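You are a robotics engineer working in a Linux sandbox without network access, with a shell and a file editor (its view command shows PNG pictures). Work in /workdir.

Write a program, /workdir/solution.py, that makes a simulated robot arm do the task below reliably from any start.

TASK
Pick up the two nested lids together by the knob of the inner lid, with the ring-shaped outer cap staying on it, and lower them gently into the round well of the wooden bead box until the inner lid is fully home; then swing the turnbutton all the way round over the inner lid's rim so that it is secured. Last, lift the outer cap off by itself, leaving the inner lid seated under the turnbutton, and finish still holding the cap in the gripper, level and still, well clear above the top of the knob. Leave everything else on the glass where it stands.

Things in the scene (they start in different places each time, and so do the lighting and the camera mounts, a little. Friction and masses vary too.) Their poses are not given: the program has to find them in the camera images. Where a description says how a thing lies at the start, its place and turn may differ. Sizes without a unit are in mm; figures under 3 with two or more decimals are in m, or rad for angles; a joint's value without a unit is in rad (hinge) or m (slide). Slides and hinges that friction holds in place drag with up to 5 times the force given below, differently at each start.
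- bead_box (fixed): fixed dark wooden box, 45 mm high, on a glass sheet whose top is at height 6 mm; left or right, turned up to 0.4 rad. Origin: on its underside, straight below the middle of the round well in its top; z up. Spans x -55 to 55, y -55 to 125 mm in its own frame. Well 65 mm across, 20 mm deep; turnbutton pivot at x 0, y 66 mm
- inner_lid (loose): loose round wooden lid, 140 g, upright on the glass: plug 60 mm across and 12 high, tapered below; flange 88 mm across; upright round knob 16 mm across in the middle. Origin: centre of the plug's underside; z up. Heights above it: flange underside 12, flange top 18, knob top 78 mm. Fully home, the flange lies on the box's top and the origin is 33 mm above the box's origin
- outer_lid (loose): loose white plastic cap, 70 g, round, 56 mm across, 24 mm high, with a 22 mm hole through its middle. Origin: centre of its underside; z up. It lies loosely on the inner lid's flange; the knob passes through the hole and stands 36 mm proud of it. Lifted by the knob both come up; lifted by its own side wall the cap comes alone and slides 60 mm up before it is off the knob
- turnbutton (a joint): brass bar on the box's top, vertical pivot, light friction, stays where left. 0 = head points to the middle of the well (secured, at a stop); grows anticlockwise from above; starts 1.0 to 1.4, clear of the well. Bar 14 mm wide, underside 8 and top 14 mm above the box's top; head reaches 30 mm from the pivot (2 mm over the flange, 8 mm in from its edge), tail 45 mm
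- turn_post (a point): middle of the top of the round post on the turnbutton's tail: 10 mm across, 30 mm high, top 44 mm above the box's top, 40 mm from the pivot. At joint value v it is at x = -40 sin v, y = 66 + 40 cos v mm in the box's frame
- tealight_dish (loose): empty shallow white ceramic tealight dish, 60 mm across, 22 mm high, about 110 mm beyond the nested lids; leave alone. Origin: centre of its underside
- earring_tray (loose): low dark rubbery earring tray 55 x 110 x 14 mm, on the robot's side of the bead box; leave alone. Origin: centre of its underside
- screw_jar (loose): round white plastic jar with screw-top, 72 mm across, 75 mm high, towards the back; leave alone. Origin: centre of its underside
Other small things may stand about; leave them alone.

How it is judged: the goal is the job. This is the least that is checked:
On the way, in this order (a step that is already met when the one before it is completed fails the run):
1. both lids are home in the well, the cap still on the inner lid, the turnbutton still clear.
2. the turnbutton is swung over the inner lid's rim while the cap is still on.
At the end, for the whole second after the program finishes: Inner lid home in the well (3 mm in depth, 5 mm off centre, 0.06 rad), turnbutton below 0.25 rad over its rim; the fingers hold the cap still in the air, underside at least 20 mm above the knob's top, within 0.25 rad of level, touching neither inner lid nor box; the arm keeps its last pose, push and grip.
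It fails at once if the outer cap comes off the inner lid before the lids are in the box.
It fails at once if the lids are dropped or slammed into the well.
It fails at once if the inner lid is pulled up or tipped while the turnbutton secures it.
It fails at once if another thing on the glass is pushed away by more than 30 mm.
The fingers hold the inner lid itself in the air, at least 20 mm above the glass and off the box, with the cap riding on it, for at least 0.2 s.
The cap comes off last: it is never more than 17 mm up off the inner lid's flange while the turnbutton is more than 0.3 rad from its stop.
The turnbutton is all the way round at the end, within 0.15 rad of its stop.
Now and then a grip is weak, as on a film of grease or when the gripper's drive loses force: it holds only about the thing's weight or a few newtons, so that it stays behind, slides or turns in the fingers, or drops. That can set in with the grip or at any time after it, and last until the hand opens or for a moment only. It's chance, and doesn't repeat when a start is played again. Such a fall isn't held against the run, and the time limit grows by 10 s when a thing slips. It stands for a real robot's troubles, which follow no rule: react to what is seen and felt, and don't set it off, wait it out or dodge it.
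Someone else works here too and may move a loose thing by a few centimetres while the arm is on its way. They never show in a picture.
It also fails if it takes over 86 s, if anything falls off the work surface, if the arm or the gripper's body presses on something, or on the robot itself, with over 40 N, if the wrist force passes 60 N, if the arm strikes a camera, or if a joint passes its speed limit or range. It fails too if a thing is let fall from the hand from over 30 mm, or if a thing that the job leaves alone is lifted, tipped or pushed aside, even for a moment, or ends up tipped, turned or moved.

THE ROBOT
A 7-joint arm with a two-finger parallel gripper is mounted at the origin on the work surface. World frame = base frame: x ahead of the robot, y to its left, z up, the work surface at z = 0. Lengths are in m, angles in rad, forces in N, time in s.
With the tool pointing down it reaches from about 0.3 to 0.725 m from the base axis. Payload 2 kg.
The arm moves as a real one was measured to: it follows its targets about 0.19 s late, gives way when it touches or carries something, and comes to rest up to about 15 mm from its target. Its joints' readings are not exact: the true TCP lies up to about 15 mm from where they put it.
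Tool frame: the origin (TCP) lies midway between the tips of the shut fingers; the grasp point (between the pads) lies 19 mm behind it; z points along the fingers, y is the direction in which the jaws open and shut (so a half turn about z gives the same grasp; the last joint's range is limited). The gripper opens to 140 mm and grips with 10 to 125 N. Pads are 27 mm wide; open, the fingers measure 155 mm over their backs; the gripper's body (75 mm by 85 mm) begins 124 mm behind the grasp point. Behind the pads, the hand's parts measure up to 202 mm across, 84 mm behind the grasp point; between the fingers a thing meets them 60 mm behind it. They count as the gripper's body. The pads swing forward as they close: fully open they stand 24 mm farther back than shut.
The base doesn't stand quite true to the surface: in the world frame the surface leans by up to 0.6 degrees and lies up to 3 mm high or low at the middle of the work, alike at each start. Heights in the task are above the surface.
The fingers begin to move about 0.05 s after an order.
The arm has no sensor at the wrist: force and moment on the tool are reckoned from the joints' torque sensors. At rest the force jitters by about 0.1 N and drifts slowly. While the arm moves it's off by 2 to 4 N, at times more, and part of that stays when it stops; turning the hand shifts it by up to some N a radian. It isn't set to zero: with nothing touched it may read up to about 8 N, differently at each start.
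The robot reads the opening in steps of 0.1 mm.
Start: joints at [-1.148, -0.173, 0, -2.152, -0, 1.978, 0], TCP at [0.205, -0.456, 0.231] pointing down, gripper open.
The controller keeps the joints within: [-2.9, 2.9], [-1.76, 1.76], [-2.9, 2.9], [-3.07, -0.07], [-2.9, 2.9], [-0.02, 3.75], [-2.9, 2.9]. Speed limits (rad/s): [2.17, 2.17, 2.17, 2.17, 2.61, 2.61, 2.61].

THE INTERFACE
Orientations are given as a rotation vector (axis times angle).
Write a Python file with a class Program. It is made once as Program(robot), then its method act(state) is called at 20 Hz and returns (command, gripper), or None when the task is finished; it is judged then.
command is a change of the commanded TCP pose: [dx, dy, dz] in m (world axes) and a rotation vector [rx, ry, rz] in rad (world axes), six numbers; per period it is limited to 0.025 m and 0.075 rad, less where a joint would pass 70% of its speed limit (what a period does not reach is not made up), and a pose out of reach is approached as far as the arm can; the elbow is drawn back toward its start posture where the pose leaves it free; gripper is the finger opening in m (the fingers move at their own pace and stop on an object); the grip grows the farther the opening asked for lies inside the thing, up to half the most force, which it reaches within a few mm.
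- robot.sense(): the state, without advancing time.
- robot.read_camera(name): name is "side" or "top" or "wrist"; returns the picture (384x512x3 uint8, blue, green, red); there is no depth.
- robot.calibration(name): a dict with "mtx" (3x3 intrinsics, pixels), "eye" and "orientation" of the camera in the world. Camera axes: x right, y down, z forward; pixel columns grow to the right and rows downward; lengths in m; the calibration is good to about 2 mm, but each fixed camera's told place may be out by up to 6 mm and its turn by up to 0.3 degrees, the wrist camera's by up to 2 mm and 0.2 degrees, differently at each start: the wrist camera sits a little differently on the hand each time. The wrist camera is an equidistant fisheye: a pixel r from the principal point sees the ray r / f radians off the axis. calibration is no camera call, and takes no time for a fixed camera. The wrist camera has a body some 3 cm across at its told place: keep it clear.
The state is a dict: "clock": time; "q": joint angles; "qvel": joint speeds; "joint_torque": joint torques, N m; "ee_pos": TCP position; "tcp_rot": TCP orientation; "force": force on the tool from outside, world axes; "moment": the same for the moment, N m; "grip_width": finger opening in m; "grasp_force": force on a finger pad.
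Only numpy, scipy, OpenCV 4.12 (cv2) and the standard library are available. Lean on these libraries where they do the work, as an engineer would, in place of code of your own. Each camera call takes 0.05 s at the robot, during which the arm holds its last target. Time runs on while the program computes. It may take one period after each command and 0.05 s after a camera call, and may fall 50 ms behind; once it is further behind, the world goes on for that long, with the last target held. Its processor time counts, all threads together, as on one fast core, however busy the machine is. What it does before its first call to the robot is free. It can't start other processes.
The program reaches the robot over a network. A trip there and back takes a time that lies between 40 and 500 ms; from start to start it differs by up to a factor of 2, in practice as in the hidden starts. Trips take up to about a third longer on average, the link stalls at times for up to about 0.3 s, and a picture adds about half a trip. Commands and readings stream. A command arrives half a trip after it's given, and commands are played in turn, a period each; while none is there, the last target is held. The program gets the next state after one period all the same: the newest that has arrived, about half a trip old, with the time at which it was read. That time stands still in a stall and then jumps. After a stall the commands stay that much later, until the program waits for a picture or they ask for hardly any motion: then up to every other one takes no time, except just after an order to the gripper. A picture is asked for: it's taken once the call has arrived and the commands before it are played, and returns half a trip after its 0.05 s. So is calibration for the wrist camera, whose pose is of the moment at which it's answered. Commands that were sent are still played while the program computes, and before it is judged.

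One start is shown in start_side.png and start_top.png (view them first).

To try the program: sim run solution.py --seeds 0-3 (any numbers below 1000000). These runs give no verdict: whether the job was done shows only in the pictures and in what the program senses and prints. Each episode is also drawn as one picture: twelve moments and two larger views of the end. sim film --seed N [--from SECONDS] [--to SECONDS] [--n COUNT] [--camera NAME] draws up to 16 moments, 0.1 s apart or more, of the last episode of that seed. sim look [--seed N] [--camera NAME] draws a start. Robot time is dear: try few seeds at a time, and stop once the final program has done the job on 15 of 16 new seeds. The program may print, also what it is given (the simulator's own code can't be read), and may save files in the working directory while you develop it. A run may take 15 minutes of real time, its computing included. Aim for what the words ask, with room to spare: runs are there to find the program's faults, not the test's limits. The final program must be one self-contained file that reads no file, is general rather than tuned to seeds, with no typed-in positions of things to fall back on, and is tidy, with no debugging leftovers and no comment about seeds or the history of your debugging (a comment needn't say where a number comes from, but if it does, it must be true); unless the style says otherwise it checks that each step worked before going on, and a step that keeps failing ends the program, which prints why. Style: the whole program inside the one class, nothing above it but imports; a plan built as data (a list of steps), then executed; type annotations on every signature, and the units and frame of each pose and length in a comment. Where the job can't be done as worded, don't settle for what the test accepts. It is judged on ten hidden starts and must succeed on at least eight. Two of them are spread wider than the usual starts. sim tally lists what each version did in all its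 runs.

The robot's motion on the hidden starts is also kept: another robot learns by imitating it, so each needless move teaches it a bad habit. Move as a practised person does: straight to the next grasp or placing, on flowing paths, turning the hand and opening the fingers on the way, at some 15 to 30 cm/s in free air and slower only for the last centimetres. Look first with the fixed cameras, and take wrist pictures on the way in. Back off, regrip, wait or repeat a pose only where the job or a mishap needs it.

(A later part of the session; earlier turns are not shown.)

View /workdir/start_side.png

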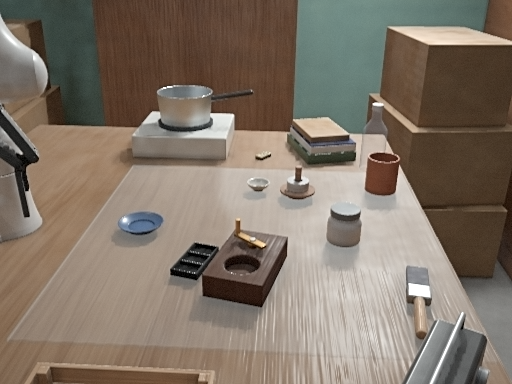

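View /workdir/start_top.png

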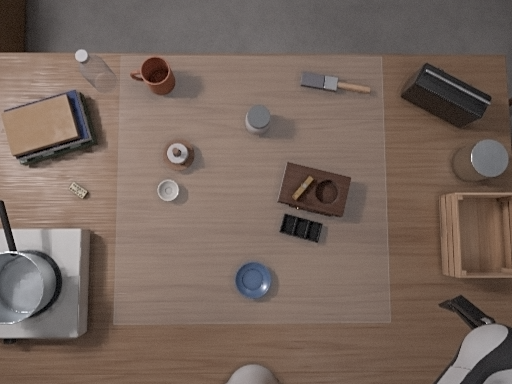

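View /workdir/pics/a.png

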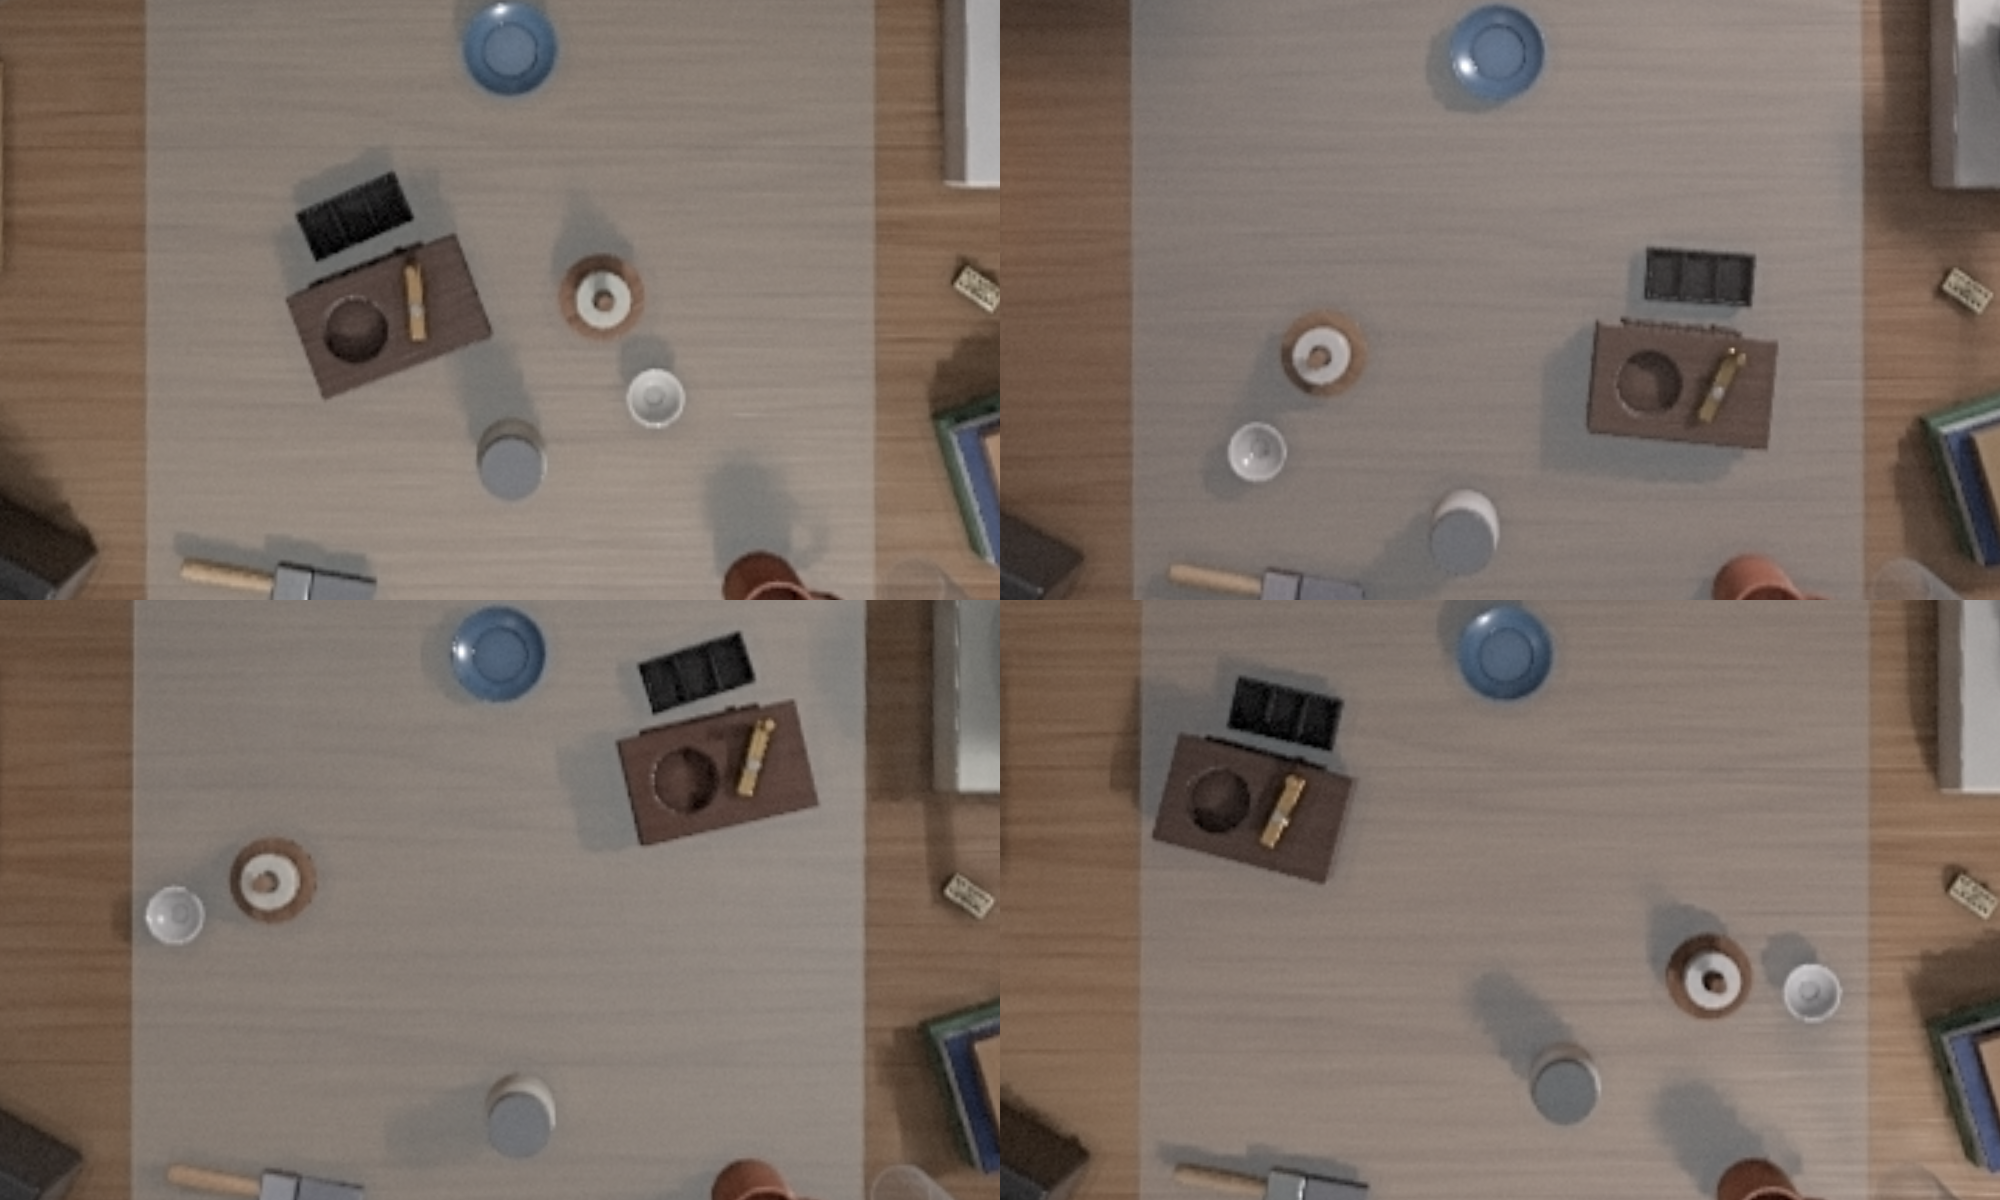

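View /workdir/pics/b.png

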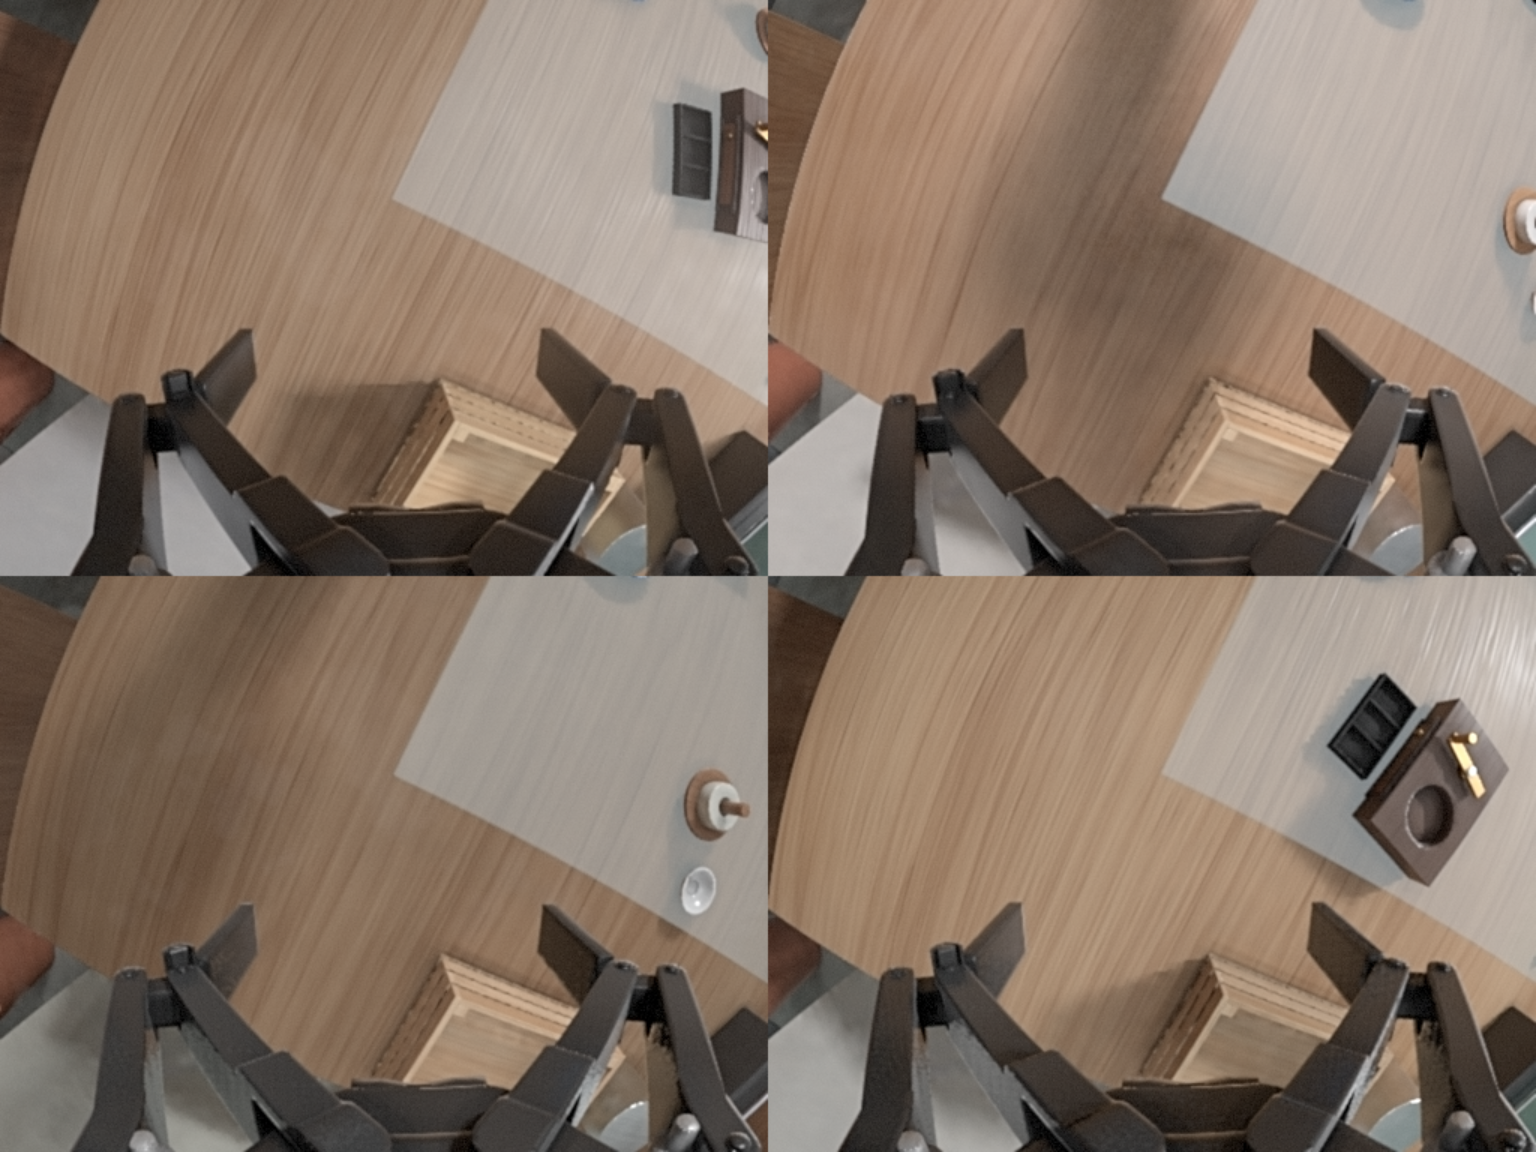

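```bash
cd /workdir/dev; cat > coarse.py <<'E'
import numpy as np, cv2
from scipy.spatial.transform import Rotation as R
def proj(c,P,fish=False):
    p=(np.asarray(P)-c['eye'])@R.from_rotvec(c['orientation']).as_matrix();K=c['mtx']
    if fish:
        r=np.hypot(p[...,0],p[...,1]);s=np.arctan2(r,p[...,2])/r
    else: s=1/p[...,2]
    return np.stack([p[...,0]*s*K[0,0]+K[0,2],p[...,1]*s*K[1,1]+K[1,2]],-1)
res=.003
def ortho(im,c,z):
    X,Y=np.meshgrid(np.arange(.2,.85,res),np.arange(-.5,.5,res),indexing='ij')
    uv=proj(c,np.stack([X,Y,X*0+z],-1)).astype('f')
    o=cv2.remap(im,uv[...,0],uv[...,1],cv2.INTER_LINEAR).astype('f')+4
    return np.log(o.mean(2)),(o[...,2]-o[...,0])/o.sum(2),X,Y
def ring(f,a,b):
    g=np.arange(-22,23)*res;r=np.hypot(*np.meshgrid(g,g));k=((r>=a)&(r<=b)).astype('f')
    return cv2.filter2D(f,-1,k/k.sum())
def lid(im,c):
    L,W,X,Y=ortho(im,c,.048);L2,W2,_,_=ortho(im,c,.024)
    wf=ring(W2,.032,.042)
    s=np.minimum(wf-np.maximum(ring(W,.014,.025),ring(W2,.048,.058)),.2*(ring(L,.014,.025)-ring(L2,.032,.042)))
    i=np.unravel_index(s.argmax(),s.shape);b=s[i]
    s[np.hypot(X-X[i],Y-Y[i])<.04]=0
    return np.array([X[i],Y[i]]),b,s.max()
def box(im,c):
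    L,W,X,Y=ortho(im,c,.051)
    F=W*3-L
    g=np.arange(-52,53)*res;x,y=np.meshgrid(g,g,indexing='ij');best=[]
    for a in np.arange(-.7,.71,.07):
        u=x*np.cos(a)+y*np.sin(a);v=-x*np.sin(a)+y*np.cos(a)-.035
        d=np.maximum(abs(u)-.055,abs(v)-.09)
        i_=((d<0)&(d>-.012)).astype('f');o=((d>0)&(d<.012)).astype('f')
        s=cv2.filter2D(F,-1,i_/i_.sum()-o/o.sum());i=np.unravel_index(s.argmax(),s.shape)
        best.append((s[i],X[i],Y[i],a))
    return np.array(max(best))
E
python3 -c "
from common import *
import coarse,time
for s in S:
    t=time.time();print(coarse.lid(*s['top']),coarse.box(*s['top']),round(time.time()-t,3))
"
cat > probe1.py <<'E'
import sys; 
import numpy as np, cv2, pickle, time
E
cat coarse.py >> probe1.py; cat >> probe1.py <<'E'
def down(yaw): return R.from_euler('z',yaw)*R.from_euler('x',np.pi)
class Program:
    def __init__(s, robot):
        s.r=robot; s.st=robot.sense(); s.log=[]; s.pics=[]
        s.p=s.st['ee_pos'].copy(); s.R=R.from_rotvec(s.st['tcp_rot']); s.g=.14
        s.gen=s.run()
    def move(s,p,Rt,T,g=None):
        if g is not None: s.g=g
        p0=s.p.copy();R0=s.R;rv=(Rt*R0.inv()).as_rotvec();n=int(T/.05)
        for k in range(1,n+1):
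            u=k/n;u=u**3*(10-15*u+6*u*u)
            pn=p0+(np.array(p)-p0)*u;Rn=R.from_rotvec(rv*u)*R0
            c=np.r_[pn-s.p,(Rn*s.R.inv()).as_rotvec()];s.p=pn;s.R=Rn
            yield c
    def wait(s,T):
        for k in range(int(T/.05)): yield np.zeros(6)
    def pic(s,tag,n='wrist'):
        a=s.r.sense();im=s.r.read_camera(n);b=s.r.sense();s.pics.append((tag,im,s.r.calibration(n),a,b))
    def run(s):
        s.pic('top','top');s.pic('start')
        l=lid(*s.pics[0][1:3])[0];b=box(*s.pics[0][1:3])[1:]
        y0=b[2]-np.pi/2
        yield from s.move([*l,.2],down(-.8),2.8,.07); yield from s.wait(.8); s.pic('l1')
        yield from s.move([*l,.115],down(-.8),1); yield from s.wait(.8); s.pic('l2')
        for d in np.eye(3):
            yield from s.move(s.p+d*.01,s.R,1); yield from s.wait(.5)
            yield from s.move(s.p-d*.01,s.R,1); yield from s.wait(.5)
        yield from s.move([*l,.17],down(-.8),.7)
        yield from s.move([*b[:2],.17],down(y0+1.2),2,.016); yield from s.wait(.8); s.pic('b1')
        yield from s.move([*b[:2],.13],down(y0+1.2),.7,.04); yield from s.wait(.8); s.pic('b2')
        yield from s.move([*b[:2],.13],down(y0),1.5,0); yield from s.wait(.8); s.pic('b3')
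        yield from s.move([*b[:2],.21],down(y0),2,.08); yield from s.wait(.8); s.pic('b4')
        pickle.dump((s.log,s.pics),open('/workdir/d/p1_%d.pkl'%time.time_ns(),'wb'))
    def act(s,st):
        s.st=st
        c=next(s.gen,None)
        if c is None: return None
        s.log.append((st,s.p.copy(),s.R.as_rotvec(),s.g))
        return c,s.g
E
cd ..; time sim run dev/probe1.py --seeds 0-1
```

```text
(array([0.551, 0.103]), np.float32(0.085009135), np.float32(0.0143946335)) [ 0.6209  0.575  -0.146   0.35  ] 0.127
(array([ 0.677, -0.128]), np.float32(0.06270291), np.float32(0.030414164)) [ 0.4932  0.605   0.16   -0.42  ] 0.115
(array([ 0.5  , -0.107]), np.float32(0.110047475), np.float32(0.024565063)) [ 0.5748  0.605   0.19   -0.35  ] 0.111
(array([0.494, 0.016]), np.float32(0.06522347), np.float32(0.035040274)) [ 0.4295  0.599  -0.254   0.07  ] 0.113
(array([0.617, 0.091]), np.float32(0.050988026), np.float32(0.04570228)) [ 0.5913  0.473  -0.254  -0.14  ] 0.112
(array([ 0.638, -0.167]), np.float32(0.06328966), np.float32(0.036378957)) [ 0.4049  0.587   0.118  -0.35  ] 0.118
(array([ 0.608, -0.182]), np.float32(0.07613985), np.float32(0.031801607)) [ 0.45   0.632  0.145 -0.07 ] 0.114
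(array([0.632, 0.154]), np.float32(0.050664708), np.float32(0.034303095)) [ 0.5578  0.482  -0.263  -0.21  ] 0.113
(array([0.545, 0.19 ]), np.float32(0.07357772), np.float32(0.03960046)) [ 0.8694  0.626  -0.209   0.21  ] 0.125
(array([ 0.533, -0.236]), np.float32(0.08624877), np.float32(0.035364628)) [0.7947 0.428  0.181  0.21  ] 0.118
(array([ 0.527, -0.287]), np.float32(0.078053445), np.float32(0.0287932)) [ 0.5338  0.596   0.091  -0.28  ] 0.115
(array([0.632, 0.214]), np.float32(0.0980251), np.float32(0.024189405)) [ 0.6983  0.446  -0.281  -0.28  ] 0.116
(array([ 0.566, -0.197]), np.float32(0.06577437), np.float32(0.036974523)) [ 0.3814  0.521   0.154  -0.28  ] 0.122
(array([0.59, 0.25]), np.float32(0.062642), np.float32(0.023790278)) [ 0.5567  0.509  -0.239  -0.21  ] 0.115
(array([0.644, 0.307]), np.float32(0.06720492), np.float32(0.028270233)) [ 0.6346  0.602  -0.248   0.28  ] 0.118
(array([0.482, 0.193]), np.float32(0.102654085), np.float32(0.037207395)) [ 0.7178  0.608  -0.305  -0.07  ] 0.114
(array([ 0.581, -0.155]), np.float32(0.062980235), np.float32(0.018688552)) [ 0.5428  0.491   0.169  -0.35  ] 0.117
(array([ 0.479, -0.089]), np.float32(0.06444279), np.float32(0.018018767)) [ 0.4368  0.494   0.187  -0.14  ] 0.119
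(array([0.512, 0.313]), np.float32(0.07452993), np.float32(0.029144589)) [ 0.6207  0.659  -0.203  -0.35  ] 0.119
(array([0.473, 0.178]), np.float32(0.08550439), np.float32(0.036391933)) [ 0.6248  0.551  -0.173   0.    ] 0.122
(array([0.629, 0.166]), np.float32(0.04768648), np.float32(0.019099142)) [ 0.4188  0.593  -0.14   -0.35  ] 0.116
(array([ 0.476, -0.074]), np.float32(0.0765191), np.float32(0.011341423)) [ 0.4684  0.575   0.16   -0.35  ] 0.119
(array([0.626, 0.151]), np.float32(0.08726481), np.float32(0.030831618)) [ 0.5408  0.509  -0.233   0.14  ] 0.115
(array([ 0.647, -0.08 ]), np.float32(0.0801281), np.float32(0.034548316)) [ 0.5453  0.638   0.178  -0.28  ] 0.115
seed 0: ran (28.2 s, 0.08 s of it while the program computed)
  peaks (forces smoothed over 0.04 s; joint_speed as a share of its limit): {'wrist_N': 1.13, 'joint_speed': 0.54}
seed 1: ran (28.11 s, 0.08 s of it while the program computed)
  peaks (forces smoothed over 0.04 s; joint_speed as a share of its limit): {'wrist_N': 1.12, 'joint_speed': 0.53}
seed 0 drawn, picture: /workdir/pics/film_26_0.png
seed 1 drawn, picture: /workdir/pics/film_26_1.png
2 run

real	0m27.423s
user	0m0.027s
sys	0m0.008s
```

```bash
cd /workdir/dev; cat >> common.py <<'E'
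def plot(series,fn,w=1800,h=260):
    ims=[]
    for name,t,Y in series:
        Y=np.asarray(Y,float).reshape(len(t),-1);im=np.full((h,w,3),255,np.uint8);lo,hi=Y.min(),Y.max()+1e-9;t=np.asarray(t)
        fx=lambda t:50+(t-T0)/(T1-T0)*(w-60);T0,T1=t[0],t[-1];fy=lambda y:h-15-(y-lo)/(hi-lo)*(h-30)
        for s in range(int(T0)+1,int(T1)+1): cv2.line(im,(int(fx(s)),0),(int(fx(s)),h),(225,)*3);cv2.putText(im,str(s),(int(fx(s)),h-2),0,.4,(0,0,0))
        for y in list(np.linspace(lo,hi,5))+[0]: cv2.line(im,(50,int(fy(y))),(w,int(fy(y))),(225 if y else 120,)*3);cv2.putText(im,'%.3g'%y,(0,int(fy(y))),0,.4,(0,0,0))
        for k in range(Y.shape[1]): cv2.polylines(im,[np.c_[fx(t),fy(Y[:,k])].astype(np.int32)],0,[(0,0,255),(0,160,0),(255,0,0),(0,0,0),(200,0,200),(0,180,200),(120,120,120)][k],1,16)
        cv2.putText(im,name,(60,14),0,.5,(0,0,0));ims.append(im)
    cv2.imwrite(fn,np.vstack(ims))
E
python3 -c "
from common import *
ims=[];ser=[]
for f in sorted(glob.glob('../d/p1_*')):
    log,pics=pickle.load(open(f,'rb'))
    ims+=[p[1] for p in pics[2:]]
    for p in pics: print(p[0],p[3]['clock'],p[4]['clock'],p[4]['ee_pos'])
    t=[l[0]['clock'] for l in log]
    ser+=[('cmd',t,[l[1] for l in log]),('err mm',t,np.clip([1e3*(l[0]['ee_pos']-l[1]) for l in log],-20,20)),('rot err',t,np.clip([(R.from_rotvec(l[0]['tcp_rot'])*R.from_rotvec(l[2]).inv()).as_rotvec() for l in log],-.04,.04)),('F',t,[l[0]['force'] for l in log])]
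plot(ser,'../pics/b.png',h=200)
cv2.imwrite('../pics/a.png',grid(ims,4))
"
```

View /workdir/pics/a.png

View /workdir/pics/b.png

```text
top 0.0 0.15 [ 0.205  -0.4557  0.2299]
start 0.15 0.35 [ 0.205  -0.4557  0.2299]
l1 4.0917 4.3 [0.547  0.1034 0.1968]
l2 6.2 6.4083 [0.5473 0.103  0.1125]
b1 18.9583 19.1667 [ 0.5729 -0.1485  0.1673]
b2 20.7167 20.925 [ 0.5715 -0.1477  0.1281]
b3 23.3333 23.5417 [ 0.5712 -0.1494  0.1283]
b4 26.4417 26.65 [ 0.5776 -0.1475  0.2025]
top 0.0 0.1583 [ 0.205  -0.4557  0.2299]
start 0.1583 0.3667 [ 0.205  -0.4557  0.2299]
l1 4.1167 4.3333 [ 0.6752 -0.1319  0.1962]
l2 6.2417 6.4583 [ 0.674  -0.1308  0.1114]
b1 19.0167 19.225 [0.6059 0.1603 0.1658]
b2 20.7833 20.9917 [0.6021 0.1573 0.1284]
b3 23.4 23.6167 [0.6028 0.1547 0.1284]
b4 26.525 26.7417 [0.6075 0.1593 0.2024]
```

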